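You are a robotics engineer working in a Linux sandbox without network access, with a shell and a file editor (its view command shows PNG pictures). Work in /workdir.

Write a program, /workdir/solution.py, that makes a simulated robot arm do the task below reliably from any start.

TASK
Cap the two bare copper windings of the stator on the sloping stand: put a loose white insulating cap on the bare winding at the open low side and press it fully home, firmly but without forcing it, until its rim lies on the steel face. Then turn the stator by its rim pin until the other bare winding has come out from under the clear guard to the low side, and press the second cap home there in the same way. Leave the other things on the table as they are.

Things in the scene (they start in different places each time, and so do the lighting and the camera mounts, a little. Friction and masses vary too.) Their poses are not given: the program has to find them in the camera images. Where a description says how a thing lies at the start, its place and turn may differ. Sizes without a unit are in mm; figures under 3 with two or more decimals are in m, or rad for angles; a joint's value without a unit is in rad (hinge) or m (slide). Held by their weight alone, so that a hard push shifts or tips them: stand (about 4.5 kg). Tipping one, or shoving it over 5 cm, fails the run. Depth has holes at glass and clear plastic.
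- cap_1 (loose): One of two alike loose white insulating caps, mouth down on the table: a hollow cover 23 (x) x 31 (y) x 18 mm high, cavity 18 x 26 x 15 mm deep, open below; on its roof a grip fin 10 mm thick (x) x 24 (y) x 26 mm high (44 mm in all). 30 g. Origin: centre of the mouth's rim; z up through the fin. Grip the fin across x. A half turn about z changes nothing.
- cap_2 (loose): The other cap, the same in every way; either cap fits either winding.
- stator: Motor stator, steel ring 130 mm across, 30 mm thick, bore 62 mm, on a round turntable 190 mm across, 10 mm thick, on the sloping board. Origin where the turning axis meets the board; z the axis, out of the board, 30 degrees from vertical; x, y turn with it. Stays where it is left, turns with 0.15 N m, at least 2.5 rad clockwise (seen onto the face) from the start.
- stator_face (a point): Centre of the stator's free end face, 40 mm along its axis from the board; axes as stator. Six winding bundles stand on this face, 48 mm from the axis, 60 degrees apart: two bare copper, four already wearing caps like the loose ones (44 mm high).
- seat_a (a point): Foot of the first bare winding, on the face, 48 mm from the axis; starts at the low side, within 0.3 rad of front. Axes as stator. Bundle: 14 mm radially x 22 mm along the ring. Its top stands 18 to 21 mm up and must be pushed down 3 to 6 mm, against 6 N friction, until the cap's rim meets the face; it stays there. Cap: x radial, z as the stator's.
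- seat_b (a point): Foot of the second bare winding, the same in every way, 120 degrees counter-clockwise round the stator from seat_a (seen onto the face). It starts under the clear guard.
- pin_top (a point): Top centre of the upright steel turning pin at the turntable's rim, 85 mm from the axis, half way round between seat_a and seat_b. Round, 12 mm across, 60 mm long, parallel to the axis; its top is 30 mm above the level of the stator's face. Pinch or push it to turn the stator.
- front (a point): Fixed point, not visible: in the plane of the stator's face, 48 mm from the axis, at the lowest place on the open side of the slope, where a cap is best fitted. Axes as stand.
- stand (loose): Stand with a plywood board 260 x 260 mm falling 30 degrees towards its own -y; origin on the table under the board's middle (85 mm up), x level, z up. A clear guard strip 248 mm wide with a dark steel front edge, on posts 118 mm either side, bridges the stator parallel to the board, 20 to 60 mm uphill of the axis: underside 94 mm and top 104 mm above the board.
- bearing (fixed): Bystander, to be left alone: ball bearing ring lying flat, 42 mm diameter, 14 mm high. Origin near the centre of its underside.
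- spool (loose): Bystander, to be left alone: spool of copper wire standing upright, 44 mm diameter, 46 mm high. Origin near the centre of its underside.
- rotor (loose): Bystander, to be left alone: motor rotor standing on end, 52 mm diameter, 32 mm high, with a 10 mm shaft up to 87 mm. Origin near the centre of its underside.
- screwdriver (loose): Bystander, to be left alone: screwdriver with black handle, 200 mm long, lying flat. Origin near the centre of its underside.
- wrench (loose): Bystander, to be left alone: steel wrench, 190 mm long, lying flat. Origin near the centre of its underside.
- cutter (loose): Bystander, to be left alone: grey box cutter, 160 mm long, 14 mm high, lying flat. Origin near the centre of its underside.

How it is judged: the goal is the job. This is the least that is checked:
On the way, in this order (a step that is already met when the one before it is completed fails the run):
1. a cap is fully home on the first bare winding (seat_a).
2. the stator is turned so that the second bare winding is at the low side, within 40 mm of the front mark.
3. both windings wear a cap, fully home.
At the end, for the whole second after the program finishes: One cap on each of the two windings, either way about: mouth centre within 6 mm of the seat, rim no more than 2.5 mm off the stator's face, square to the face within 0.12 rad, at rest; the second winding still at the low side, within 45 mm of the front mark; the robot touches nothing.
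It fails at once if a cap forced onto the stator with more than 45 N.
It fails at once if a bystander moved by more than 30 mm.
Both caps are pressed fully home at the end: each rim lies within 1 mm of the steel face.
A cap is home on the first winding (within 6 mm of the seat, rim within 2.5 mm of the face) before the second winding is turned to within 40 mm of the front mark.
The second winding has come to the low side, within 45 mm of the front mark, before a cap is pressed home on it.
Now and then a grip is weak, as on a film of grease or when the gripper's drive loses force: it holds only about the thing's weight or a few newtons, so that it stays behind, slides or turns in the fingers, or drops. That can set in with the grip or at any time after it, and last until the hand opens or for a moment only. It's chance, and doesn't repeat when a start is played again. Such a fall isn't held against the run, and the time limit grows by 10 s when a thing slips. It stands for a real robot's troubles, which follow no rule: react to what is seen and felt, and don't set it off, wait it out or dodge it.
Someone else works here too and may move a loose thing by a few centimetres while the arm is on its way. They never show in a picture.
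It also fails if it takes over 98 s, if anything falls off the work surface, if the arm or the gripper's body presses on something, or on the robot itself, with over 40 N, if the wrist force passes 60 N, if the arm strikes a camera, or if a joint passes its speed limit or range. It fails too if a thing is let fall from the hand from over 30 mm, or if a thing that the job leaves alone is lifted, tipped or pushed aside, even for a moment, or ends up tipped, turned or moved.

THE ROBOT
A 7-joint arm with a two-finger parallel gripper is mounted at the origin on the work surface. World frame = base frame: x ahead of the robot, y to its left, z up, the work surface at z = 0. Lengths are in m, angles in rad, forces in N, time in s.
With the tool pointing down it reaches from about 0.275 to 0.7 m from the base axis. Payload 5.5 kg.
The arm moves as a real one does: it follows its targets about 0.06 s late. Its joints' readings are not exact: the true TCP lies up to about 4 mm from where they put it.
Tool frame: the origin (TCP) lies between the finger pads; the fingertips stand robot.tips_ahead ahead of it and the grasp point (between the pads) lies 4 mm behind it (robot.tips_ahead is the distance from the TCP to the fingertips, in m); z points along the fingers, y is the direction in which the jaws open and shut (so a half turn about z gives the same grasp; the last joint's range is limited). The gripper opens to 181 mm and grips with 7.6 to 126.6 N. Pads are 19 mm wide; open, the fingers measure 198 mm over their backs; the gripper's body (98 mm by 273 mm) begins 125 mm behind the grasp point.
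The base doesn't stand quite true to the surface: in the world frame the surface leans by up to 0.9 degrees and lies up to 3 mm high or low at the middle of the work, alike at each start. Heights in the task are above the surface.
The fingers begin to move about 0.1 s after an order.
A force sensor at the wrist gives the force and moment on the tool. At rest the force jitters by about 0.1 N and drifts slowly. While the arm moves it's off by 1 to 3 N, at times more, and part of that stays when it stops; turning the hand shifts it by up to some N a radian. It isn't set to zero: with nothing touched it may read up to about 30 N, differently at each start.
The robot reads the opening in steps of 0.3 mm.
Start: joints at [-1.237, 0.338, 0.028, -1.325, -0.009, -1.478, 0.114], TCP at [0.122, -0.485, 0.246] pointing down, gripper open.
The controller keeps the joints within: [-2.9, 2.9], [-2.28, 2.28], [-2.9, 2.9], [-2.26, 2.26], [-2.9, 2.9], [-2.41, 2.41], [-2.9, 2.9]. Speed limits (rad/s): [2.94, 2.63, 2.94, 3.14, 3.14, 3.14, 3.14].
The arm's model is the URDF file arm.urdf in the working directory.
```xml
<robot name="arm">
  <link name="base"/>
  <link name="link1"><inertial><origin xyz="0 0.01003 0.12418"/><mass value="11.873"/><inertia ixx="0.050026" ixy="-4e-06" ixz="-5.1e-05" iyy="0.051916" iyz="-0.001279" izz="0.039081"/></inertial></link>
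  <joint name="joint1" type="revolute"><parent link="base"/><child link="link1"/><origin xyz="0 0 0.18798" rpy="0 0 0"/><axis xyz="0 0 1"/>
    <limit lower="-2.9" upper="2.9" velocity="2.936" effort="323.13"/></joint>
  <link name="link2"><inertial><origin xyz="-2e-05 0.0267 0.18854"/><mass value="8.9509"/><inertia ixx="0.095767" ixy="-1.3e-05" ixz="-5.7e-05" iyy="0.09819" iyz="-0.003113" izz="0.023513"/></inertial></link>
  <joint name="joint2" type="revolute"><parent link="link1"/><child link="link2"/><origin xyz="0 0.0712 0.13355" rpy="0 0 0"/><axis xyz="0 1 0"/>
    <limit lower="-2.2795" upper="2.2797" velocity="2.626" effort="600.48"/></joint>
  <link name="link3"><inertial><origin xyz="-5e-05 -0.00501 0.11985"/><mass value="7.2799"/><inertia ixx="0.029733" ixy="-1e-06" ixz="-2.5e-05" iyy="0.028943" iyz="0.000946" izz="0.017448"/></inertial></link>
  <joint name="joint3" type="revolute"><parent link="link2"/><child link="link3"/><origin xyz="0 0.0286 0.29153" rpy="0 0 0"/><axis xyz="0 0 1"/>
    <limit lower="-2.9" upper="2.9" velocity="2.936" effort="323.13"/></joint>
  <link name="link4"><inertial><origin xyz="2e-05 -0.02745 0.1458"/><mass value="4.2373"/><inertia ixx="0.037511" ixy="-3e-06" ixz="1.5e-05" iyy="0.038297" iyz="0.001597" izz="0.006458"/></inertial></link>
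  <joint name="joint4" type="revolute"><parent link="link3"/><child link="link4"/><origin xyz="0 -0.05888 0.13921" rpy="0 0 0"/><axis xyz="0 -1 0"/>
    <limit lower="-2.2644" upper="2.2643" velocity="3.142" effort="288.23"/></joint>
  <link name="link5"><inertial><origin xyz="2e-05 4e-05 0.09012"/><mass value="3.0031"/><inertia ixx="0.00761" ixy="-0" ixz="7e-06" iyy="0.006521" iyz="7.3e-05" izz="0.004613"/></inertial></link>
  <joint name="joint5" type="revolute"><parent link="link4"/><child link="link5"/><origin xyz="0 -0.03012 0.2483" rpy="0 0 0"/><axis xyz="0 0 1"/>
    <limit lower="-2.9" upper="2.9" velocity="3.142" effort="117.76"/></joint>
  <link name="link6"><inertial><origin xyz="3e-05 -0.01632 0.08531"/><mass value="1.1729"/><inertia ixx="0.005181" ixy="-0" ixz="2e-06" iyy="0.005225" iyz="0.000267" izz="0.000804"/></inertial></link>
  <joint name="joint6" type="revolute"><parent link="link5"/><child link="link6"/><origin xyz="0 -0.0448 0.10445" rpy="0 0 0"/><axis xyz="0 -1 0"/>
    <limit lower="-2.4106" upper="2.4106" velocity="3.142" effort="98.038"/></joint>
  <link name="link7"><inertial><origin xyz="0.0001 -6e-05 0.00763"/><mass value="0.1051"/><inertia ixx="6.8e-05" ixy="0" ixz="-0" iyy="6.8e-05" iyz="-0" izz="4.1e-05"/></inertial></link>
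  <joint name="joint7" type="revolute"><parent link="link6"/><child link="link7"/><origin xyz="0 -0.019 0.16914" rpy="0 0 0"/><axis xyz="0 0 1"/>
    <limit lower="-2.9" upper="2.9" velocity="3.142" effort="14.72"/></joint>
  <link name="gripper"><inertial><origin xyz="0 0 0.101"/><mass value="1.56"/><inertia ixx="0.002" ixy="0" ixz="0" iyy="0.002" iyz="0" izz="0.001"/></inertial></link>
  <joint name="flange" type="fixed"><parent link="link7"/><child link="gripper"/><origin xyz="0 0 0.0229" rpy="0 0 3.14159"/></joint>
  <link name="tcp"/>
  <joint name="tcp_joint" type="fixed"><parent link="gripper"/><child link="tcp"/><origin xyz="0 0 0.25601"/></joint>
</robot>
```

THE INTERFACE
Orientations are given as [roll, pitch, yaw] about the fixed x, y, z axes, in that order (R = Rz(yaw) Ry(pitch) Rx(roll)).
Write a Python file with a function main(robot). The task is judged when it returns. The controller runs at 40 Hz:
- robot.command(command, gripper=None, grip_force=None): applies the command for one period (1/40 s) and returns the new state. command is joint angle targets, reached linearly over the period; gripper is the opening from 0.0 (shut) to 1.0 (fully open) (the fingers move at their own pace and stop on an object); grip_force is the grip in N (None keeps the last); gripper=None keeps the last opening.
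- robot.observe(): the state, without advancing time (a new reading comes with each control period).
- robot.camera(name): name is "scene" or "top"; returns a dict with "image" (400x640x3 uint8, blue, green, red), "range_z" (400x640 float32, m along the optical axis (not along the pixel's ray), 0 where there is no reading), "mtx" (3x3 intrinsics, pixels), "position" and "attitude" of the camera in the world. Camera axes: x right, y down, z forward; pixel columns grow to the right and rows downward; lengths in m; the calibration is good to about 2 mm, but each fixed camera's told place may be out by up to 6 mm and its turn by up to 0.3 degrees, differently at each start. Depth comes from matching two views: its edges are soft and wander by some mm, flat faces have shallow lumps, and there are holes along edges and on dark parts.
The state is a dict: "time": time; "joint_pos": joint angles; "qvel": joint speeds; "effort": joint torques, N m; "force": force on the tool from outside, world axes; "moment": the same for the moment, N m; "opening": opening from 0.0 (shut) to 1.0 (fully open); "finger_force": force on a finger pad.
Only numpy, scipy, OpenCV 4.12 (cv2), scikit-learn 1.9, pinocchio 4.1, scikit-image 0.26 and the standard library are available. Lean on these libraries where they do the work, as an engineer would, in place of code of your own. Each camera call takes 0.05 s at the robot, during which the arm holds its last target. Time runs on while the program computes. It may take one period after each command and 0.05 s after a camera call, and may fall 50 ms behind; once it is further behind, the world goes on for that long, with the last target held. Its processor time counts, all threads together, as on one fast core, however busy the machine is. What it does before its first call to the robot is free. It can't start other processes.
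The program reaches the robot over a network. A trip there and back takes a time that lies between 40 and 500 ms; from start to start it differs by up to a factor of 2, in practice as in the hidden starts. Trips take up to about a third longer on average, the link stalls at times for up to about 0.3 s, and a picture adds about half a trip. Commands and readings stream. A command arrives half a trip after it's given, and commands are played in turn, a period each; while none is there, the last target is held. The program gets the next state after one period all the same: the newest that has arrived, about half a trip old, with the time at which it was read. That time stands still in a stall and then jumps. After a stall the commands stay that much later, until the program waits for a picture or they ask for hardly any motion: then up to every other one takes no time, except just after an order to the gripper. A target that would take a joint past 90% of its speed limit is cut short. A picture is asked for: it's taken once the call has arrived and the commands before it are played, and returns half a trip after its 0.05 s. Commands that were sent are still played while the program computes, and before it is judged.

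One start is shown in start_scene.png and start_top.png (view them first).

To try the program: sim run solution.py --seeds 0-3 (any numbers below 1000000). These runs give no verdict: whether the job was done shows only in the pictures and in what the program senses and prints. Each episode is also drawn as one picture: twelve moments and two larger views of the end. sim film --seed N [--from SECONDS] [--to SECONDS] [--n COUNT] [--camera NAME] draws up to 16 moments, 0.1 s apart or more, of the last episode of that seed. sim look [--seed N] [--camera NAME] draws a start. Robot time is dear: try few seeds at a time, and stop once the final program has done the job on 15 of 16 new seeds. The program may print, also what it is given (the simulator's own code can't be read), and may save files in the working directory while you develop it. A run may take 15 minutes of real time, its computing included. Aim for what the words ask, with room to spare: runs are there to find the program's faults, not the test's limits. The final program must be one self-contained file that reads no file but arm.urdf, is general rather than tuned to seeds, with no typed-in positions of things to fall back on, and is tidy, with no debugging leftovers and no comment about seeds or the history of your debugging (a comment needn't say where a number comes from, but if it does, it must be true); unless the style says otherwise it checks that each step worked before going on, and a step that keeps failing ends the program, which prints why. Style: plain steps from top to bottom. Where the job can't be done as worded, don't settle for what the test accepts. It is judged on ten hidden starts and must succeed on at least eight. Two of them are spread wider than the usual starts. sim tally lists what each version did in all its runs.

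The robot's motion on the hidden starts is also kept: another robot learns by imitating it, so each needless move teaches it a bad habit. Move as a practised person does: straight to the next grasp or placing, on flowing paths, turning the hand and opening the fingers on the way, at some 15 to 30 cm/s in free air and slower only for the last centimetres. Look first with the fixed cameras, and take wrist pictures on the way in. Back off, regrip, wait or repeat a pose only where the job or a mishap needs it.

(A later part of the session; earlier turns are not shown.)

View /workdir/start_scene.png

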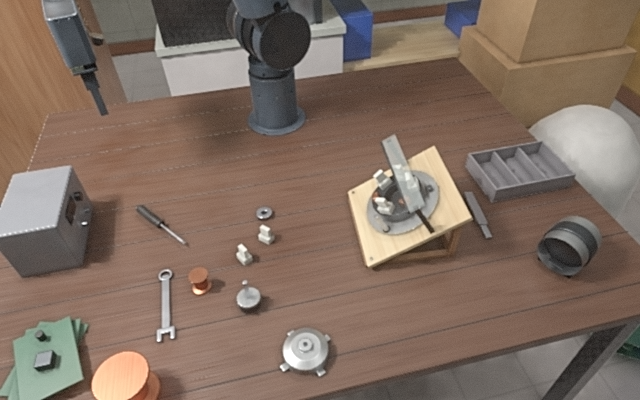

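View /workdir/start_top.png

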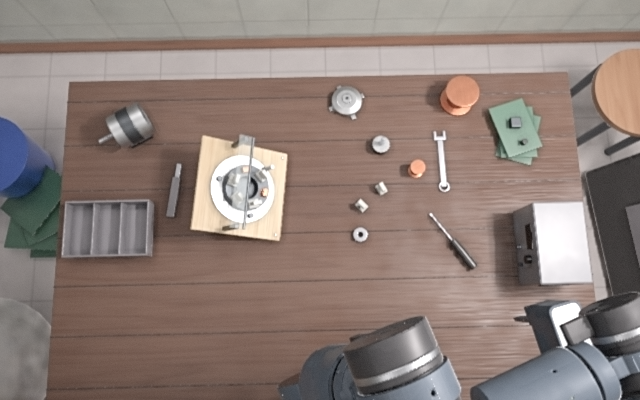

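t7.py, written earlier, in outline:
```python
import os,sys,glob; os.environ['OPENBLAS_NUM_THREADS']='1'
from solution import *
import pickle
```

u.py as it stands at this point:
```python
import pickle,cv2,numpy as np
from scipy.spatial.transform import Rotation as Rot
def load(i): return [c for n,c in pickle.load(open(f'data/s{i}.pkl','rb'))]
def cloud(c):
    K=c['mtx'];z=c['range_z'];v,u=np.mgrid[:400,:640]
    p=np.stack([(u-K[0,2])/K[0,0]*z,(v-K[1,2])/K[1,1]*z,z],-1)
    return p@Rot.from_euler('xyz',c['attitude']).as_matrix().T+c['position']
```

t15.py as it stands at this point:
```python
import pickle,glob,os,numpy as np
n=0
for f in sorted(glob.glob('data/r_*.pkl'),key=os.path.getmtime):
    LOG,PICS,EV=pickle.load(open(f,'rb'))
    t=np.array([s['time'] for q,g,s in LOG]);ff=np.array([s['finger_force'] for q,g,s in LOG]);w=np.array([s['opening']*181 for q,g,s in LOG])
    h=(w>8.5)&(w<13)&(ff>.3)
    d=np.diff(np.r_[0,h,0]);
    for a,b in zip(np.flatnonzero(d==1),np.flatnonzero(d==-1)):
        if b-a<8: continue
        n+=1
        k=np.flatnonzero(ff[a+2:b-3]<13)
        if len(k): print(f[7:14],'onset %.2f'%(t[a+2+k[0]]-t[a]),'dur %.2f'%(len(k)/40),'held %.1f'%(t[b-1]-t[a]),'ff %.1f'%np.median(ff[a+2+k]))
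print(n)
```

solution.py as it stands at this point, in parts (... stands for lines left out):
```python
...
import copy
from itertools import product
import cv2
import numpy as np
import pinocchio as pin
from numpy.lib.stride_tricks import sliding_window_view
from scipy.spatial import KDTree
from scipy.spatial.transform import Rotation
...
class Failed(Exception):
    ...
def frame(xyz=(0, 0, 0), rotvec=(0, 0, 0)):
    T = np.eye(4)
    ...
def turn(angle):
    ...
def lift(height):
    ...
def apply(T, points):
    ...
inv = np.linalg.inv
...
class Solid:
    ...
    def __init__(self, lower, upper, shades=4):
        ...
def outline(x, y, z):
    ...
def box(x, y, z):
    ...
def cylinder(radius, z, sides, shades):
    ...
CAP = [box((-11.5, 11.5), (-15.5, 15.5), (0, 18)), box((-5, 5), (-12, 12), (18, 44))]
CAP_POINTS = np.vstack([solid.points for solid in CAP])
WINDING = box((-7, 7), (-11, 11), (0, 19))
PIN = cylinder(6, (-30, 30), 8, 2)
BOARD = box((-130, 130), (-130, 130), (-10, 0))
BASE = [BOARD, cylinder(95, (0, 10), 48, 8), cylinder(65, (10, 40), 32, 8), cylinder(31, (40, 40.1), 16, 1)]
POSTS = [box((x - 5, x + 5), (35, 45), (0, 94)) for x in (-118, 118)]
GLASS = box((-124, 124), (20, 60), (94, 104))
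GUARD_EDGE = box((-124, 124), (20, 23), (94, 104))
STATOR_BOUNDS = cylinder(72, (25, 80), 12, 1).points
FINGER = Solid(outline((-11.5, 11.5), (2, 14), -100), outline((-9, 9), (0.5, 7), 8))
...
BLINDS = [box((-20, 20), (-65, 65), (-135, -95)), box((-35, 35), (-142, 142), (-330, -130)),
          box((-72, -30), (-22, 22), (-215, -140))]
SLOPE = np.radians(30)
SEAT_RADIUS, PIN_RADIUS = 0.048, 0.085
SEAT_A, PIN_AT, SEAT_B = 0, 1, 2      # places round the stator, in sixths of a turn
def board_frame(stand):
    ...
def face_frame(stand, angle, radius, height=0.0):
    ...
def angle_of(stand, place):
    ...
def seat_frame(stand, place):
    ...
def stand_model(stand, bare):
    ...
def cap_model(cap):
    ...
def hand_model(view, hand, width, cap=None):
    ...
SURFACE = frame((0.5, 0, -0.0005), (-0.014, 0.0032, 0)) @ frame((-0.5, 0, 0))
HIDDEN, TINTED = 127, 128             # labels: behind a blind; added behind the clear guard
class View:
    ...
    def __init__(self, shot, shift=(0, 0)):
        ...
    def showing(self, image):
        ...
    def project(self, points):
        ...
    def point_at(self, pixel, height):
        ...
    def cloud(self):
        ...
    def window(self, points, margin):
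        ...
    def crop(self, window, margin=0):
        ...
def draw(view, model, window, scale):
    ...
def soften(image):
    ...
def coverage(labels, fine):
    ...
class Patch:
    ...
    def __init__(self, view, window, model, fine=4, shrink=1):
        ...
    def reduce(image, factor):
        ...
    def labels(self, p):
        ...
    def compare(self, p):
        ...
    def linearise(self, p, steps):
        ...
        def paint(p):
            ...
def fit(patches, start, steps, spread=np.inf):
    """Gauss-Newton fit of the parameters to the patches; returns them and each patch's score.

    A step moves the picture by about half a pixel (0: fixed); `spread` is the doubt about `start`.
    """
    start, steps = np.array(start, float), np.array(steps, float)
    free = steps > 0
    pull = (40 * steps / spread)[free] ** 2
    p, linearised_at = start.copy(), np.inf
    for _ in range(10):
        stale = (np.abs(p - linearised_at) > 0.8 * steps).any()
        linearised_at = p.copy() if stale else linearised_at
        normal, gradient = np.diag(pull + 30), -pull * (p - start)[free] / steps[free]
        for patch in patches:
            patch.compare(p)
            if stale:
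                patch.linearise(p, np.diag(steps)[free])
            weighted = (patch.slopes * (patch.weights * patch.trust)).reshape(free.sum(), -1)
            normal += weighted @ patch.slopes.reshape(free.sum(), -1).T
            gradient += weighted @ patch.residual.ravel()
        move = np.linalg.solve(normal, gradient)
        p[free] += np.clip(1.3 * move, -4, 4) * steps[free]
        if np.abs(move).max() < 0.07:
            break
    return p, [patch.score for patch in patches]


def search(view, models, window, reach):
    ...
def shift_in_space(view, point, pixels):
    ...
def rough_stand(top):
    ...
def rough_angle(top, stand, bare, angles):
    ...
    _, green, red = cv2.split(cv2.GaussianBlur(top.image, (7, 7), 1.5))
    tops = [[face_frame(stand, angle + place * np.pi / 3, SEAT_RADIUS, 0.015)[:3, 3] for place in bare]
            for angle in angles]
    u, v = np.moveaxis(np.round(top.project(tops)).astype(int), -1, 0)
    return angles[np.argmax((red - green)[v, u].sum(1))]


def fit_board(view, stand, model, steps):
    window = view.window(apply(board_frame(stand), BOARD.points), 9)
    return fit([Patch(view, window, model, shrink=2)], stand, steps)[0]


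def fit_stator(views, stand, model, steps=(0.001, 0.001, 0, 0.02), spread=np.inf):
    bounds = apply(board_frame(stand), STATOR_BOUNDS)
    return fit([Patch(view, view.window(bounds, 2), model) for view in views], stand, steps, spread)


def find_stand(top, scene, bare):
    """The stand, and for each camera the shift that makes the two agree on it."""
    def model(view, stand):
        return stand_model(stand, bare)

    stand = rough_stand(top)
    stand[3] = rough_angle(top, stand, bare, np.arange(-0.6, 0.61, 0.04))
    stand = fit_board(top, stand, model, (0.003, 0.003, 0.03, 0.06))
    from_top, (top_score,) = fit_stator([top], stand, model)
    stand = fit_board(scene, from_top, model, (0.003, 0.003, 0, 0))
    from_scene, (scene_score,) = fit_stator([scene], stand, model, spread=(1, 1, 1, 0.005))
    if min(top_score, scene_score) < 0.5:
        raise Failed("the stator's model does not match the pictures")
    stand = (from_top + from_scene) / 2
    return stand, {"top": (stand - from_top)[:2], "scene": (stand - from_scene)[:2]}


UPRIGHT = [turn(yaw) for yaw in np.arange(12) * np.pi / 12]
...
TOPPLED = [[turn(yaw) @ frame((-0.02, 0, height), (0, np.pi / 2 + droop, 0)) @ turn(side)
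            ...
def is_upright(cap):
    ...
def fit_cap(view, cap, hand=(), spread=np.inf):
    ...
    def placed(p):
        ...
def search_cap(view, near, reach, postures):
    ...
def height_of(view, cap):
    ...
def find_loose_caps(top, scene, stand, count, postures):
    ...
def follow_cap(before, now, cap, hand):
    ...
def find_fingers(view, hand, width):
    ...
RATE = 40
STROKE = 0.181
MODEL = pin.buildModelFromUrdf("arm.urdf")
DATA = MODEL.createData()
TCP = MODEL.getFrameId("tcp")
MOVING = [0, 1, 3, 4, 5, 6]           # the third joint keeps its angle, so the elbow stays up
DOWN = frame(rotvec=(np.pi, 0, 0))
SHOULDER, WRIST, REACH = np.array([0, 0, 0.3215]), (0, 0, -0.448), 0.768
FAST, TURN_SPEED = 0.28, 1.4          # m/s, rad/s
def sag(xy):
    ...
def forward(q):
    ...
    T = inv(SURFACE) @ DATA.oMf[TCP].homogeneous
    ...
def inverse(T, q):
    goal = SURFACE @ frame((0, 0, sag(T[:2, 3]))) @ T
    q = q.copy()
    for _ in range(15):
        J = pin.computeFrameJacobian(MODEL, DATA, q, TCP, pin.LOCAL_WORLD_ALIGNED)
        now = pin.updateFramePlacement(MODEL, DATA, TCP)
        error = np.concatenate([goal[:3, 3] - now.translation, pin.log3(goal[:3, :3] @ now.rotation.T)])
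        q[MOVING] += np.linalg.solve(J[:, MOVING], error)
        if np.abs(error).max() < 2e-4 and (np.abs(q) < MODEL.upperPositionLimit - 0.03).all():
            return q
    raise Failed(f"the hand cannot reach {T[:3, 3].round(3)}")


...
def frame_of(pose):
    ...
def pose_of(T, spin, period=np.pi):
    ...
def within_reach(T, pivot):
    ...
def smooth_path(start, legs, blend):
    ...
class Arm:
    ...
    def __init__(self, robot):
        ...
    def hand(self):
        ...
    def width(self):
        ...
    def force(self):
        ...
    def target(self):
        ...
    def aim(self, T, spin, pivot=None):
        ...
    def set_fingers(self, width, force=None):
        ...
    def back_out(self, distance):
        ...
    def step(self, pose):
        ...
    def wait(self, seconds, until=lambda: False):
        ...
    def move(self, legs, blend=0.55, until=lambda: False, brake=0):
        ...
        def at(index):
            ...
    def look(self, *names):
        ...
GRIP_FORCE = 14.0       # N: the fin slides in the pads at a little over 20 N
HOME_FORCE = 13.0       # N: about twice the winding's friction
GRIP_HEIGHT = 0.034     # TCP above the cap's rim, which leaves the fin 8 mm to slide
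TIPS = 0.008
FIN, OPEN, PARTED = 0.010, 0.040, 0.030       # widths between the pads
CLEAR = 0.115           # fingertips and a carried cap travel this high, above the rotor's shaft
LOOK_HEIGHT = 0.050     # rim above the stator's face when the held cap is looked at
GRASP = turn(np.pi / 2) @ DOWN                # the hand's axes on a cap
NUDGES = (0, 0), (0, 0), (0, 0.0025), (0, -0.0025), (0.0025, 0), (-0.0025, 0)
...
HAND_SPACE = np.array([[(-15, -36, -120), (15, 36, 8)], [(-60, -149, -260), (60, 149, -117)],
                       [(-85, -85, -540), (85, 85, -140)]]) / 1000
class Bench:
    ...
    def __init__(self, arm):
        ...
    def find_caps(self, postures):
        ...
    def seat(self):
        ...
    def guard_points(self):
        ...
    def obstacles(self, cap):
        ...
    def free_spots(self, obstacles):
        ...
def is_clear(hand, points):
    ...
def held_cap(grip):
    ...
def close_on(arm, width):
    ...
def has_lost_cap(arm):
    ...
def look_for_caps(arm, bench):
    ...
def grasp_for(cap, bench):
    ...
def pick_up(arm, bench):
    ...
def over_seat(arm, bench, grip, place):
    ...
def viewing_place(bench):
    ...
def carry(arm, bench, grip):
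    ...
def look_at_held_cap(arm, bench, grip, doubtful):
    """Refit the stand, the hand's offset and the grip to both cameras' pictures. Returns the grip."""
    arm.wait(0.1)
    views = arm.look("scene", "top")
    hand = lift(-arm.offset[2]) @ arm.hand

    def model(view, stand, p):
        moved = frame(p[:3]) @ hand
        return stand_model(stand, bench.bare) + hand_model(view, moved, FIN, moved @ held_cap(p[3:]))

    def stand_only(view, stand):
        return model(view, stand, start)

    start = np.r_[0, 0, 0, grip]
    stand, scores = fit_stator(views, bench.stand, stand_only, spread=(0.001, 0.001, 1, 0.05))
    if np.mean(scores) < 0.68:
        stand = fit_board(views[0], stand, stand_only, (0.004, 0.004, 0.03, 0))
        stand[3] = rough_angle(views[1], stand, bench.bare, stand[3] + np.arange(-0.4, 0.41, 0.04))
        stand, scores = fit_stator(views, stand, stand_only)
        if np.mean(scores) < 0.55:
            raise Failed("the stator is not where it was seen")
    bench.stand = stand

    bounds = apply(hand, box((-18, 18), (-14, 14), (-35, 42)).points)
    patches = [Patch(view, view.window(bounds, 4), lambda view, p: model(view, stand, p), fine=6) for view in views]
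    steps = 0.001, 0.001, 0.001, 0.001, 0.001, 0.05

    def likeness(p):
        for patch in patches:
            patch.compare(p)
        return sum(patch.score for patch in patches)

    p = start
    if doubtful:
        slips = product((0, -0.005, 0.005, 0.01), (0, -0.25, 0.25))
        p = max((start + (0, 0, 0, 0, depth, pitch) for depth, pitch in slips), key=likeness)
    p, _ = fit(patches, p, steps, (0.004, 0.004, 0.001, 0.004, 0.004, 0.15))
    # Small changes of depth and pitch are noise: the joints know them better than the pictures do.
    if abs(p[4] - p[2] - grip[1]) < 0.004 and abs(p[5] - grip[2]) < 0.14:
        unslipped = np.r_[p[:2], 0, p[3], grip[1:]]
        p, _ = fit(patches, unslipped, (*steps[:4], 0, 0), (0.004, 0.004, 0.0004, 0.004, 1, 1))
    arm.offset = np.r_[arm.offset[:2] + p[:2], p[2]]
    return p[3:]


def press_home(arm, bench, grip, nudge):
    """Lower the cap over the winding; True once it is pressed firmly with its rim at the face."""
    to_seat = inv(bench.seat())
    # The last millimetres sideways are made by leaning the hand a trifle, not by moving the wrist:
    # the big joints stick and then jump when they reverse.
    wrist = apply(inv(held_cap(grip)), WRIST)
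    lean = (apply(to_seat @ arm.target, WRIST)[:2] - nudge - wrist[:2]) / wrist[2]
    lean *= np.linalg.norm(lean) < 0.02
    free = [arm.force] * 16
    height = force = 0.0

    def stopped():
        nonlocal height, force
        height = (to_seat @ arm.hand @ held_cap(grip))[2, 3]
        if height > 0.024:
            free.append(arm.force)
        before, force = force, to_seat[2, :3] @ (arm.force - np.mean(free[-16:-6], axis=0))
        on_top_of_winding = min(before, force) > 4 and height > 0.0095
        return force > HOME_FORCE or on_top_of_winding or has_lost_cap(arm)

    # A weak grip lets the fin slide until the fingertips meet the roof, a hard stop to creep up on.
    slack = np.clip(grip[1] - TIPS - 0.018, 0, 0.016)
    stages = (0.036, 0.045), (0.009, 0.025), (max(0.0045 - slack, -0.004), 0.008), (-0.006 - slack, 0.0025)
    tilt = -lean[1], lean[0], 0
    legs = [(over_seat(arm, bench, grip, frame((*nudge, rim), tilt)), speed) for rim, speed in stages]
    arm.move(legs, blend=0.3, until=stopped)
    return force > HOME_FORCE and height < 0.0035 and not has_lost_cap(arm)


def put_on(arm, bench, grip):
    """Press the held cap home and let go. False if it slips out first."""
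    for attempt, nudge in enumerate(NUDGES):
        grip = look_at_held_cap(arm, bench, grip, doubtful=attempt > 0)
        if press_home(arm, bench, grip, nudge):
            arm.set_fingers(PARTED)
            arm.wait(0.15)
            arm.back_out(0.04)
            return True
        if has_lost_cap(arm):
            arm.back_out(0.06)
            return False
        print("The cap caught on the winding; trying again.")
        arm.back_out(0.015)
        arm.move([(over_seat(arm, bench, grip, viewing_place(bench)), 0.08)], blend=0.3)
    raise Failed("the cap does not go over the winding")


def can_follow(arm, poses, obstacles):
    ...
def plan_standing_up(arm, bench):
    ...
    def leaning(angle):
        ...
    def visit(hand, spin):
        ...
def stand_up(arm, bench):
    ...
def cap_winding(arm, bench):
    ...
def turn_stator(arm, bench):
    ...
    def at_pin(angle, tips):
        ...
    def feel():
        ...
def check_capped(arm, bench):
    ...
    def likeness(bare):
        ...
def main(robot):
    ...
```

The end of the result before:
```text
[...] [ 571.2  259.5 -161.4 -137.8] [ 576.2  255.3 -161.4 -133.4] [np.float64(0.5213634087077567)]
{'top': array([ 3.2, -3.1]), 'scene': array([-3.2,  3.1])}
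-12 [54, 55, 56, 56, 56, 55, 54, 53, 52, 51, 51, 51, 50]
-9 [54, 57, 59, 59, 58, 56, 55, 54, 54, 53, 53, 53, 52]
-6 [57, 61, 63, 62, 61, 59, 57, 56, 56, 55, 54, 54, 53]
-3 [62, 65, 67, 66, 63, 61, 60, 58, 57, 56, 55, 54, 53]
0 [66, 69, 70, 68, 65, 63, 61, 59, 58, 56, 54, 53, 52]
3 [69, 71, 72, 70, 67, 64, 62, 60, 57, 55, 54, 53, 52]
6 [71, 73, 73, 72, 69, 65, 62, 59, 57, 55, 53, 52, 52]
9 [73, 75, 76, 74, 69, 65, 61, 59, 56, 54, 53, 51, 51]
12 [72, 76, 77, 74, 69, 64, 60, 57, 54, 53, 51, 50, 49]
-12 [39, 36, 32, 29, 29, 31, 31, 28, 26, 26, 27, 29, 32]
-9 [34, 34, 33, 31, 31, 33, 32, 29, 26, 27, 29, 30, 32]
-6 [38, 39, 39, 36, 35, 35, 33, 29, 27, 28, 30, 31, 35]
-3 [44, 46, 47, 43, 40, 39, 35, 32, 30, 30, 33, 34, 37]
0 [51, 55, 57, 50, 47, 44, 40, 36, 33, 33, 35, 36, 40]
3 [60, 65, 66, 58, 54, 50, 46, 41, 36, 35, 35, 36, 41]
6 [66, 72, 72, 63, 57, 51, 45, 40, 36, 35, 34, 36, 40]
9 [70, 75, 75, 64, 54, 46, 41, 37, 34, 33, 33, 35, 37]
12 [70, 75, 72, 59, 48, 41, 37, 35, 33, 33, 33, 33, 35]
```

```bash
cd /workdir && cat > t19.py <<'E'
from t7 import *
from u import load
import time
model=lambda v,s:stand_model(s,[0,2])
def slide(view,stand):
    patch=Patch(view,view.window(apply(board_frame(stand),STATOR_BOUNDS),10),model,fine=2,shrink=2)
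    def sc(s):
        patch.weights[:]=1;patch.compare(s);return patch.score
    g=np.arange(-.024,.025,.006)
    return max((stand+(x,y,0,0) for x,y in product(g,g)),key=sc)
D=[(s,load(s)[:2]) for s in list(range(15))+list(range(100,140))]
for f in sorted(glob.glob('data/r_*.pkl'),key=os.path.getmtime)[-8:]:
    P=pickle.load(open(f,'rb'))[1];D.append((f[7:14],(P[0][1],P[1][1])))
for s,d in D:
    top,sc=View(d[0]),View(d[1])
    st=rough_stand(top);st[3]=rough_angle(top,st,[0,2],np.arange(-.6,.61,.04));r=st.copy()
    st=fit_board(top,st,model,(.003,.003,.03,.06));a,(ta,)=fit_stator([top],st,model);a2,(ta2,)=fit_stator([top],slide(top,a),model)
    b,(sb,)=fit_stator([sc],fit_board(sc,a,model,(.003,.003,0,0)),model,spread=(1,1,1,.005))
    t=time.time();c0=slide(sc,a);t=time.time()-t;c,(s1,)=fit_stator([sc],c0,model,spread=(1,1,1,.005));c2,_=fit_stator([sc],c,model,spread=(1,1,1,.005))
    print(s,'top',(a-r)[:2]*1e3,(a2-a)[:2]*1e3,'%.2f'%ta,'| scene',(c-a)[:2]*1e3,'old-new',(b-c)[:2]*1e3,'grid',(c0-c)[:2]*1e3,'again',(c2-c)[:2]*1e3,'%.2f %.2f t%.2f'%(sb,s1,t))
E
python t19.py
```

```text
0 top [ 2.2 -1.8] [0.1 0. ] 0.86 | scene [-5.1  1.8] old-new [ 0.2 -0. ] grid [-0.9 -1.8] again [0. 0.] 0.86 0.86 t0.39
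1 top [ 1.6 -4.1] [ 0.1 -0. ] 0.84 | scene [12.1 -8.6] old-new [0.1 0.2] grid [-0.1 -3.4] again [-0.1  0.1] 0.89 0.89 t0.39
2 top [ 3.1 -0.5] [ 0. -0.] 0.88 | scene [-7.3  1.9] old-new [0.1 0.3] grid [ 1.3 -1.9] again [-0.   0.2] 0.88 0.88 t0.43
3 top [  4.9 -17.2] [0.2 0. ] 0.82 | scene [3.  3.7] old-new [-0.2 -0.1] grid [3.  2.3] again [-0.  -0.1] 0.90 0.89 t0.46
4 top [-0.6 -8.7] [-0.  -0.1] 0.86 | scene [-4.6  1.3] old-new [0.2 0. ] grid [-1.4 -1.3] again [0.  0.1] 0.76 0.79 t0.45
5 top [ 2.  -1.5] [-0.1 -0.1] 0.86 | scene [-0.5 -1.7] old-new [ 0.1 -0. ] grid [0.5 1.7] again [-0.1 -0. ] 0.88 0.87 t0.51
6 top [-0.6 -2.2] [ 0.  -0.1] 0.85 | scene [-0.7 -0.5] old-new [-0.1 -0.1] grid [0.7 0.5] again [-0.2 -0.1] 0.77 0.77 t0.48
7 top [ 1.6 -0. ] [0.  0.1] 0.84 | scene [-1.6  5.4] old-new [-0.  0.] grid [1.6 0.6] again [-0.1 -0. ] 0.89 0.89 t0.46
8 top [1.6 2.3] [ 0.3 -0.1] 0.91 | scene [12.1  0.5] old-new [-0.2  0. ] grid [-0.1 -0.5] again [0. 0.] 0.77 0.78 t0.49
9 top [ 2.8 -0.4] [-0.1  0.1] 0.89 | scene [-8.  -0.5] old-new [ 0. -0.] grid [2.  0.5] again [-0.1 -0.1] 0.86 0.86 t0.50
10 top [-1.2 -1.7] [ 0.1 -0.1] 0.87 | scene [7.1 2.4] old-new [ 0.1 -0.2] grid [-1.1  3.6] again [ 0.1 -0.2] 0.89 0.89 t0.49
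11 top [-2.1 -5.2] [ 0.1 -0.3] 0.90 | scene [ 6.2 -8.2] old-new [-0.1 -0.4] grid [-0.2  2.2] again [-0.1 -0.2] 0.87 0.86 t0.46
12 top [ 0.6 -0.8] [ 0.1 -0.2] 0.80 | scene [ 9.8 -8.3] old-new [-0.3 -0.3] grid [2.2 2.3] again [-0.1 -0.2] 0.93 0.93 t0.44
13 top [ 1.6 -1.3] [0.1 0.1] 0.83 | scene [-5.8 -6.4] old-new [ 0.1 -0. ] grid [-0.2  0.4] again [ 0.  -0.1] 0.88 0.88 t0.48
14 top [ 1.  -1.5] [ 0.  -0.1] 0.76 | scene [-1.5 -1.1] old-new [0. 0.] grid [1.5 1.1] again [-0.  0.] 0.93 0.93 t0.32
100 top [-2.5 -5.1] [ 0.1 -0.1] 0.77 | scene [ 5.3 12.5] old-new [ 0.1 -0. ] grid [ 0.7 -0.5] again [-0.2  0.1] 0.90 0.90 t0.59
101 top [3.4 0.4] [ 0.  -0.1] 0.91 | scene [0.6 0.1] old-new [0.3 0.1] grid [-0.6 -0.1] again [ 0.1 -0. ] 0.83 0.83 t0.59
102 top [-2.  -5.1] [-0.3 -0.2] 0.85 | scene [-11.4  -4.6] old-new [0.1 0.2] grid [-0.6 -1.4] again [0. 0.] 0.93 0.95 t0.57
103 top [-0.1 -4.6] [-0.  -0.1] 0.86 | scene [  1.8 -16.7] old-new [0.4 0.1] grid [-1.8 -1.3] again [0.2 0.1] 0.89 0.90 t0.48
104 top [ 2.6 -0.8] [ 0.2 -0.1] 0.84 | scene [13.6 -3.9] old-new [ 0.1 -0.1] grid [-1.6  3.9] again [-0. -0.] 0.90 0.89 t0.45
105 top [-0.1 -2.6] [-0.   0.1] 0.79 | scene [-17.4  -6.4] old-new [ 0.2 -0.1] grid [-0.6  0.4] again [ 0.1 -0.1] 0.89 0.90 t0.42
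106 top [ 2.6 -3.8] [0. 0.] 0.87 | scene [-4.9  4.8] old-new [-0. -0.] grid [-1.1  1.2] again [-0. -0.] 0.90 0.91 t0.42
107 top [ 2.1 -2.1] [ 0.  -0.1] 0.89 | scene [10.8  4.1] old-new [ 0.  -0.1] grid [1.2 1.9] again [-0.1 -0.2] 0.83 0.83 t0.53
108 top [-1.4 -6. ] [ 0.1 -0. ] 0.85 | scene [-2.7  4.6] old-new [-0.1  0. ] grid [2.7 1.4] again [-0.1 -0. ] 0.90 0.90 t0.45
109 top [ 1.4 -4.4] [-0.2 -0.4] 0.86 | scene [ 5.1 14. ] old-new [-0.4  0.1] grid [ 0.9 -2. ] again [0.  0.1] 0.92 0.92 t0.41
110 top [5.3 1.6] [ 0.1 -0.1] 0.91 | scene [18.1 -0.8] old-new [ 0.2 -0.2] grid [-0.1  0.8] again [-0.1 -0.2] 0.93 0.93 t0.45
111 top [ 2.8 -3.2] [ 0.  -0.1] 0.91 | scene [-4.8  7.1] old-new [ 0.4 -0.1] grid [-1.2 -1.1] again [ 0.2 -0.1] 0.79 0.79 t0.43
112 top [ -3.  -12.2] [ 0. -0.] 0.82 | scene [  6.2 -11.7] old-new [-0.1  0.2] grid [-0.2 -0.3] again [-0.1  0.1] 0.91 0.91 t0.40
113 top [ 2.5 -0.1] [-0.  -0.1] 0.84 | scene [-11.7  -0.6] old-new [ 0.2 -0. ] grid [-0.3  0.6] again [ 0.1 -0.2] 0.77 0.78 t0.45
114 top [ 3.1 -4.9] [-0. -0.] 0.76 | scene [-2.2 14.5] old-new [-0.   0.1] grid [ 2.2 -2.5] again [-0.1  0.1] 0.87 0.87 t0.45
115 top [ 2.7 -3.6] [ 0. -0.] 0.87 | scene [ 4.1 -4.1] old-new [-0.1  0.2] grid [ 1.9 -1.9] again [-0.1  0.1] 0.91 0.90 t0.43
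116 top [ 2.8 -0.7] [0. 0.] 0.87 | scene [  6.4 -11.6] old-new [0.4 0.2] grid [-0.4 -0.4] again [0.1 0.1] 0.88 0.89 t0.45
117 top [2.8 0.3] [ 0.  -0.3] 0.73 | scene [-2.6 -6. ] old-new [-0. -0.] grid [ 2.6 -0. ] again [-0.1 -0. ] 0.93 0.92 t0.45
118 top [ 2.9 -1.4] [ 0.1 -0. ] 0.80 | scene [ 1.5 -7.4] old-new [ 0.2 -0.1] grid [-1.5  1.4] again [ 0.  -0.1] 0.90 0.91 t0.41
119 top [3.8 1.4] [ 0.  -0.1] 0.86 | scene [-6.7 -6.6] old-new [-0.1 -0.2] grid [0.7 0.6] again [-0.1 -0.1] 0.87 0.87 t0.47
120 top [ 0.5 -0.8] [-0.  -0.2] 0.89 | scene [1.  6.3] old-new [ 0.2 -0. ] grid [-1.  -0.3] again [ 0.1 -0. ] 0.83 0.84 t0.51
121 top [ 1.2 -3.6] [-0.  -0.1] 0.78 | scene [6.6 9.7] old-new [-0.  -0.3] grid [-0.6  2.3] again [-0.  -0.1] 0.90 0.90 t0.46
122 top [ 0.5 -2.3] [-0. -0.] 0.73 | scene [11.2  2.9] old-new [-0.2 -0.1] grid [0.8 3.1] again [-0.  -0.1] 0.88 0.87 t0.51
123 top [ 1.5 -3.2] [-0.  0.] 0.82 | scene [-6.2 -0.2] old-new [-0.  -0.1] grid [0.2 0.2] again [-0.1  0. ] 0.91 0.91 t0.48
124 top [2.4 1.6] [ 0.1 -0. ] 0.89 | scene [-12.3  10. ] old-new [-0.  0.] grid [0.3 2. ] again [-0.  -0.1] 0.85 0.86 t0.53
125 top [ 1.9 -2.1] [ 0. -0.] 0.86 | scene [ 5.8 -4.3] old-new [-0.1  0.3] grid [ 0.2 -1.7] again [-0.1  0.2] 0.90 0.90 t0.50
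126 top [ 0.4 -5.6] [0.1 0. ] 0.81 | scene [1.7 7.9] old-new [-0.1  0. ] grid [ 4.3 -1.9] again [ 0.  -0.1] 0.94 0.93 t0.44
127 top [1.8 1.6] [0.2 0. ] 0.90 | scene [-13.6   0.3] old-new [-0. -0.] grid [ 1.6 -0.3] again [-0.1  0. ] 0.94 0.94 t0.51
128 top [2.8 0.3] [ 0.2 -0. ] 0.89 | scene [ 1.9 -1.7] old-new [0.4 0.1] grid [-1.9  1.7] again [ 0.2 -0.1] 0.82 0.81 t0.50
129 top [ 0.3 -0.9] [ 0.2 -0.2] 0.91 | scene [ 6.8 -9.9] old-new [0.2 0. ] grid [-0.8 -2.1] again [-0.  0.] 0.69 0.70 t0.50
130 top [ 1.1 -0.3] [0.1 0. ] 0.86 | scene [-7.7 -1.7] old-new [-0.1 -0.1] grid [1.7 1.7] again [-0.1 -0.1] 0.89 0.89 t0.51
131 top [ 0.  -3.4] [ 0.1 -0. ] 0.89 | scene [3.7 0.9] old-new [-0.1 -0.1] grid [ 2.3 -0.9] again [-0.1  0.1] 0.85 0.85 t0.46
132 top [ 0.5 -2.2] [ 0. -0.] 0.83 | scene [-2.6  1.3] old-new [0. 0.] grid [ 2.6 -1.3] again [-0.1  0. ] 0.87 0.87 t0.40
133 top [ 0.4 -1.1] [0. 0.] 0.85 | scene [ 3.7 -3.4] old-new [0.1 0. ] grid [ 2.3 -2.6] again [-0.  -0.1] 0.84 0.84 t0.53
134 top [ 0.2 -6.3] [ 0.1 -0. ] 0.88 | scene [2. 7.] old-new [0.3 0. ] grid [-2. -1.] again [0.1 0.1] 0.91 0.92 t0.46
135 top [ 0.8 -5. ] [ 0.1 -0. ] 0.84 | scene [5.2 8.2] old-new [-0.3 -0.2] grid [0.8 3.8] again [-0.1 -0.2] 0.80 0.79 t0.43
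136 top [ 1.6 -1.3] [ 0.  -0.1] 0.85 | scene [ 2.1 -9.4] old-new [0.1 0. ] grid [ 3.9 -2.6] again [0. 0.] 0.79 0.80 t0.46
137 top [ 4.6 -9.5] [0. 0.] 0.88 | scene [ 0.5 -9.4] old-new [0.1 0.1] grid [-0.5 -2.6] again [0.1 0. ] 0.94 0.95 t0.50
138 top [ 3.7 -0.2] [ 0. -0.] 0.81 | scene [-6.1 -0. ] old-new [ 0.1 -0.1] grid [0.1 0. ] again [-0. -0.] 0.87 0.88 t0.47
139 top [ 0.4 -1. ] [-0.1 -0.2] 0.84 | scene [-2.5  8.7] old-new [-0.1 -0.1] grid [ 2.5 -2.7] again [-0.1  0.1] 0.90 0.90 t0.46
2525086 top [ 0.5 -7.5] [ 0.1 -0.1] 0.88 | scene [13.2  7.4] old-new [0.1 0. ] grid [-1.2 -1.4] again [0.2 0.1] 0.90 0.91 t0.52
2965470 top [-2.2 -5. ] [ 0.  -0.1] 0.89 | scene [ 8.5 -0. ] old-new [-0.6  0.2] grid [3.5 0. ] again [-0.2  0.1] 0.84 0.79 t0.53
2649079 top [ 1.9 -1.8] [ 0.  -0.3] 0.91 | scene [4.1 3. ] old-new [-0.4 -0.2] grid [1.9 3. ] again [-0.1 -0. ] 0.85 0.83 t0.45
2873365 top [3.1 1.1] [ 0.  -0.1] 0.87 | scene [-7.9 -4.7] old-new [0.1 0. ] grid [ 1.9 -1.3] again [-0. -0.] 0.93 0.93 t0.50
2953963 top [1.8 0.8] [-0.2 -0.1] 0.79 | scene [4.1 0.4] old-new [0.1 0.1] grid [ 1.9 -0.4] again [-0.  -0.1] 0.93 0.93 t0.47
2695628 top [ 2.  -1.5] [-0.1 -0.1] 0.86 | scene [-0.5 -1.7] old-new [ 0.1 -0. ] grid [0.5 1.7] again [-0.1 -0. ] 0.88 0.87 t0.45
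2663209 top [ 2.2 -1.8] [0.1 0. ] 0.86 | scene [-5.1  1.8] old-new [ 0.2 -0. ] grid [-0.9 -1.8] again [0. 0.] 0.86 0.86 t0.43
2808819 top [ 3.  -0.7] [ 0.  -0.1] 0.91 | scene [ 10.3 -13.2] old-new [-3.8  7. ] grid [1.7 1.2] again [-0.1 -0.2] 0.52 0.76 t0.38
```

```bash
cd /workdir && python - <<'E'
s=open('solution.py').read()
def rep(a,b):
    global s
    assert s.count(a)==1,a
    s=s.replace(a,b)
rep('''def fit_board(view, stand, model, steps):
    window = view.window(apply(board_frame(stand), BOARD.points), 9)
    return fit([Patch(view, window, model, shrink=2)], stand, steps)[0]
''','''def search_stand(view, stand, model):
    """The best of a grid of places round `stand`, as a start from which a fit converges."""
    patch = Patch(view, view.window(apply(board_frame(stand), STATOR_BOUNDS), 10), model, fine=2, shrink=2)

    def score(stand):
        patch.weights[:] = 1
        patch.compare(stand)
        return patch.score

    return max((stand + (x, y, 0, 0) for x, y in product(np.linspace(-0.021, 0.021, 7), repeat=2)), key=score)


def fit_board(view, stand, model):
    window = view.window(apply(board_frame(stand), BOARD.points), 9)
    return fit([Patch(view, window, model, shrink=2)], stand, (0.003, 0.003, 0.03, 0.06))[0]
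''')
rep('''    stand = fit_board(top, stand, model, (0.003, 0.003, 0.03, 0.06))
    from_top, (top_score,) = fit_stator([top], stand, model)
    stand = fit_board(scene, from_top, model, (0.003, 0.003, 0, 0))
''','''    from_top, (top_score,) = fit_stator([top], fit_board(top, stand, model), model)
    stand = search_stand(scene, from_top, model)
''')
rep("fit_board(views[0], stand, stand_only, (0.004, 0.004, 0.03, 0))","fit_board(views[0], search_stand(views[0], stand, stand_only), stand_only)")
rep("def fit_stator(views, stand, model, steps=(0.001, 0.001, 0, 0.02), spread=np.inf):","def fit_stator(views, stand, model, spread=np.inf):")
rep('''    return fit([Patch(view, view.window(bounds, 2), model) for view in views], stand, steps, spread)''',
'''    patches = [Patch(view, view.window(bounds, 2), model) for view in views]
    return fit(patches, stand, (0.001, 0.001, 0, 0.02), spread)''')
rep("for _ in range(10):\n        stale","for _ in range(15):\n        stale")
rep("def press_home(arm, bench, grip, nudge):","def press_home(arm, bench, grip, nudge, entry_speed):")
rep("(0.036, 0.045), (0.009, 0.025),","(0.036, 0.045), (0.009, entry_speed),")
rep("if press_home(arm, bench, grip, nudge):","if press_home(arm, bench, grip, nudge, entry_speed=0.012 if attempt else 0.025):")
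open('solution.py','w').write(s)
E
cat > t20.py <<'E'
from t7 import *
from u import load
import time,solution
D=[(s,load(s)[:2]) for s in list(range(15))+list(range(100,140))]
for f in sorted(glob.glob('data/r_*.pkl'),key=os.path.getmtime)[-8:]:
    P=pickle.load(open(f,'rb'))[1];D.append((f[7:14],(P[0][1],P[1][1])))
fc=solution.fit_cap;R=[];solution.fit_cap=lambda v,c,*a,**k:(r:=fc(v,c,*a,**k),R.append((c,r[0],r[1],bool(k))))[0]
for s,d in D:
    R.clear();t=time.time()
    st,sh=find_stand(View(d[0]),View(d[1]),[0,2]);top,sc=View(d[0],sh['top']),View(d[1],sh['scene'])
    caps=find_loose_caps(top,sc,st,2,[UPRIGHT]);t=time.time()-t
    o=[]
    for c in caps:
        i=[k for k,r in enumerate(R) if r[1] is c][0];o.append('%s %.2f %.2f'%((c-R[i-1][1])[:2,3]*1e3,R[i-1][2],R[i][2]))
    print(s,sh['top']*2e3,*o,'t %.1f'%t)
E
python t20.py
```

```text
0 [-5.   1.9] [ 2.2 -1.3] 0.97 0.90 [ 2.1 -1.1] 0.95 0.87 t 0.9
1 [12.1 -8.2] [-0.3 -0.5] 0.95 0.85 [ 0.3 -0.4] 0.93 0.86 t 0.7
2 [-7.4  1.8] [0.5 0.6] 0.95 0.89 [-0.1  0.3] 0.93 0.90 t 0.7
3 [3.  3.6] [-1.1  0.2] 0.91 0.94 [0.3 1.2] 0.90 0.92 t 0.9
4 [-5.   1.4] [ 4.1 -1.8] 0.91 0.66 [ 1.3 -2.5] 0.84 0.65 t 0.8
5 [-0.5 -1.7] [-0.8 -5.3] 0.91 0.85 [-0.5 -2.7] 0.86 0.86 t 0.6
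6 [-0.7 -0.5] [ 0.6 -1.6] 0.96 0.90 [ 4.2 -0. ] 0.91 0.50 t 0.7
7 [-1.5  5.4] [-4.5 -1.5] 0.91 0.96 [-4.7 -0.6] 0.81 0.95 t 0.7
8 [12.2  0.5] [-0.4  0.1] 0.93 0.89 [-0.4 -0.3] 0.94 0.86 t 0.8
9 [-8.  -0.5] [0.5 0.5] 0.96 0.87 [ 1.2 -0.8] 0.94 0.89 t 0.8
10 [7.2 2.1] [ 0.3 -1.7] 0.93 0.86 [ 2.4 -0.3] 0.94 0.75 t 0.7
11 [ 6.2 -8.3] [2.7 1.8] 0.91 0.75 [1.8 1.8] 0.82 0.66 t 0.8
12 [ 9.6 -8.4] [-2.2  1.1] 0.87 0.91 [-0.1  3.2] 0.87 0.87 t 0.7
13 [-5.9 -6.5] [-2.  2.] 0.96 0.84 [-2.7  0.9] 0.90 0.88 t 0.7
14 [-1.5 -1.1] [-0.1  0.6] 0.79 0.94 [1.2 0.3] 0.68 0.96 t 0.6
100 [ 5.3 12.7] [-2.3 -1.5] 0.94 0.86 [-1.3 -3.1] 0.93 0.75 t 0.6
101 [0.6 0.1] [1.1 0. ] 0.94 0.93 [1.6 0.1] 0.91 0.85 t 0.6
102 [-11.4  -4.5] [0.1 0.5] 0.82 0.89 [1.4 1. ] 0.87 0.76 t 0.7
103 [  2.  -16.6] [-1.4  1.6] 0.96 0.88 [0.7 1.8] 0.91 0.74 t 0.6
104 [13.6 -3.9] [-2.2  0.6] 0.92 0.91 [-1.3  1.6] 0.88 0.81 t 0.7
105 [-17.1  -6.4] [ 5.3 -6.6] 0.90 0.92 [ 1.8 -3.1] 0.80 0.94 t 0.6
106 [-4.9  4.8] [-0.4 -2.2] 0.95 0.91 [ 0.1 -3. ] 0.94 0.87 t 0.7
107 [10.8  4. ] [-2.5 -0.5] 0.91 0.92 [-1.6  0.8] 0.92 0.75 t 0.7
108 [-2.7  4.6] [-4.3 -1.4] 0.90 0.96 [-2.5 -1.7] 0.86 0.96 t 0.7
109 [ 5.3 14.1] [0.8 4.7] 0.94 0.85 [-1.8  2.9] 0.93 0.62 t 0.6
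110 [18.1 -1.1] [-2.8  2.5] 0.83 0.86 [-0.6  2.1] 0.82 0.88 t 0.7
111 [-4.7  7.1] [1.7 0.1] 0.86 0.78 [2.4 2.4] 0.81 0.68 t 0.6
112 [  6.3 -11.6] [-3.9  1. ] 0.88 0.94 [-3.3  0. ] 0.85 0.95 t 0.7
113 [-11.6  -0.7] [0.7 0. ] 0.90 0.69 [ 1.7 -0.1] 0.91 0.59 t 0.6
114 [-2.1 14.6] [-1.7 -4. ] 0.89 0.95 [ 1.  -2.5] 0.92 0.87 t 0.7
115 [ 4.  -3.9] [-0.6  0.9] 0.83 0.95 [-3.8 -0.5] 0.82 0.90 t 0.6
116 [  6.6 -11.6] [ 0.2 -0.2] 0.95 0.83 [ 0.5 -0.7] 0.93 0.84 t 0.6
117 [-2.6 -6. ] [-1.3  0.8] 0.85 0.96 [2.8 0.3] 0.69 0.92 t 0.6
118 [ 1.4 -7.5] [-1.1  3.4] 0.96 0.91 [-0.4  3.5] 0.95 0.91 t 0.6
119 [-7.1 -6.7] [ 2.  -3.2] 0.96 0.89 [ 2.7 -1.6] 0.90 0.64 t 0.6
120 [1.1 6.3] [-1.7 -0.3] 0.93 0.91 [-2.4  1.9] 0.93 0.87 t 0.7
121 [6.6 9.3] [-0.8  0.5] 0.90 0.94 [-1.   0.7] 0.91 0.95 t 0.6
122 [11.4  2.8] [1.5 2.7] 0.95 0.96 [0.2 1. ] 0.87 0.92 t 0.6
123 [-6.4 -0.2] [-4.  -0.5] 0.94 0.95 [-3.3 -2.7] 0.85 0.90 t 0.6
124 [-12.4   9.8] [0.4 0.4] 0.91 0.89 [ 2.3 -0.8] 0.90 0.89 t 0.6
125 [ 5.7 -3.8] [-0.3 -0.2] 0.94 0.88 [-3.3  0.2] 0.94 0.88 t 0.7
126 [1.7 7.9] [-0.9 -1. ] 0.83 0.96 [-1.  -1.3] 0.79 0.97 t 0.7
127 [-13.6   0.2] [-0.5 -1. ] 0.90 0.97 [-1.9 -0.5] 0.90 0.96 t 0.6
128 [ 1.9 -1.7] [-1.1  0.5] 0.96 0.84 [0.8 1.6] 0.91 0.67 t 0.7
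129 [ 6.9 -9.9] [0.5 2.1] 0.90 0.84 [0.1 2.8] 0.89 0.74 t 0.6
130 [-7.8 -1.7] [-0.4 -2.5] 0.93 0.85 [ 0.5 -3.7] 0.90 0.79 t 0.6
131 [3.2 0.9] [4.2 1.7] 0.84 0.71 [3.9 2.7] 0.87 0.56 t 0.7
132 [-2.6  1.3] [-1.2  1.4] 0.90 0.89 [-0.9 -0.1] 0.93 0.84 t 0.7
133 [ 3.9 -3.3] [-0.1  1.9] 0.94 0.81 [4.6 1.6] 0.93 0.85 t 0.7
134 [2.  7.1] [-0.3  0.5] 0.92 0.90 [-1.1  0.3] 0.75 0.90 t 0.7
135 [5.1 8.1] [ 1.9 -2. ] 0.95 0.93 [ 0.3 -2.6] 0.92 0.85 t 0.7
136 [ 2.1 -9.1] [-1.5  1.8] 0.95 0.83 [-1.1 -0.4] 0.88 0.80 t 0.8
137 [ 0.5 -9.3] [-1.2 -2.9] 0.87 0.97 [-0.5 -1.9] 0.88 0.82 t 0.8
138 [-6.2 -0. ] [-0.4 -2.2] 0.93 0.84 [-0.9 -2.1] 0.89 0.85 t 0.7
139 [-2.6  8.7] [-2.8 -0.6] 0.93 0.96 [-2.1 -2.4] 0.92 0.96 t 0.7
2525086 [13.5  7.4] [-2.4  3.9] 0.85 0.91 [0.6 4.9] 0.84 0.73 t 0.8
2965470 [8.  0.2] [ 2.1 -0.1] 0.95 0.79 [3.6 2.2] 0.90 0.55 t 0.7
2649079 [4.1 2.8] [-3.   1.6] 0.95 0.92 [-2.1  3. ] 0.97 0.87 t 0.7
2873365 [-8.  -4.8] [ 1.5 -0.3] 0.90 0.83 [0.3 0.1] 0.89 0.69 t 0.6
2953963 [4.4 0.4] [-2.5  1.9] 0.80 0.92 [-2.9  0.5] 0.82 0.93 t 0.7
2695628 [-0.5 -1.7] [-0.8 -5.3] 0.91 0.85 [-0.5 -2.7] 0.86 0.86 t 0.6
2663209 [-5.   1.9] [ 2.2 -1.3] 0.97 0.90 [ 2.1 -1.1] 0.95 0.87 t 0.7
2808819 [  9.5 -13.5] [ 0.9 -1. ] 0.91 0.68 [1.4 0.4] 0.79 0.55 t 0.6
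```

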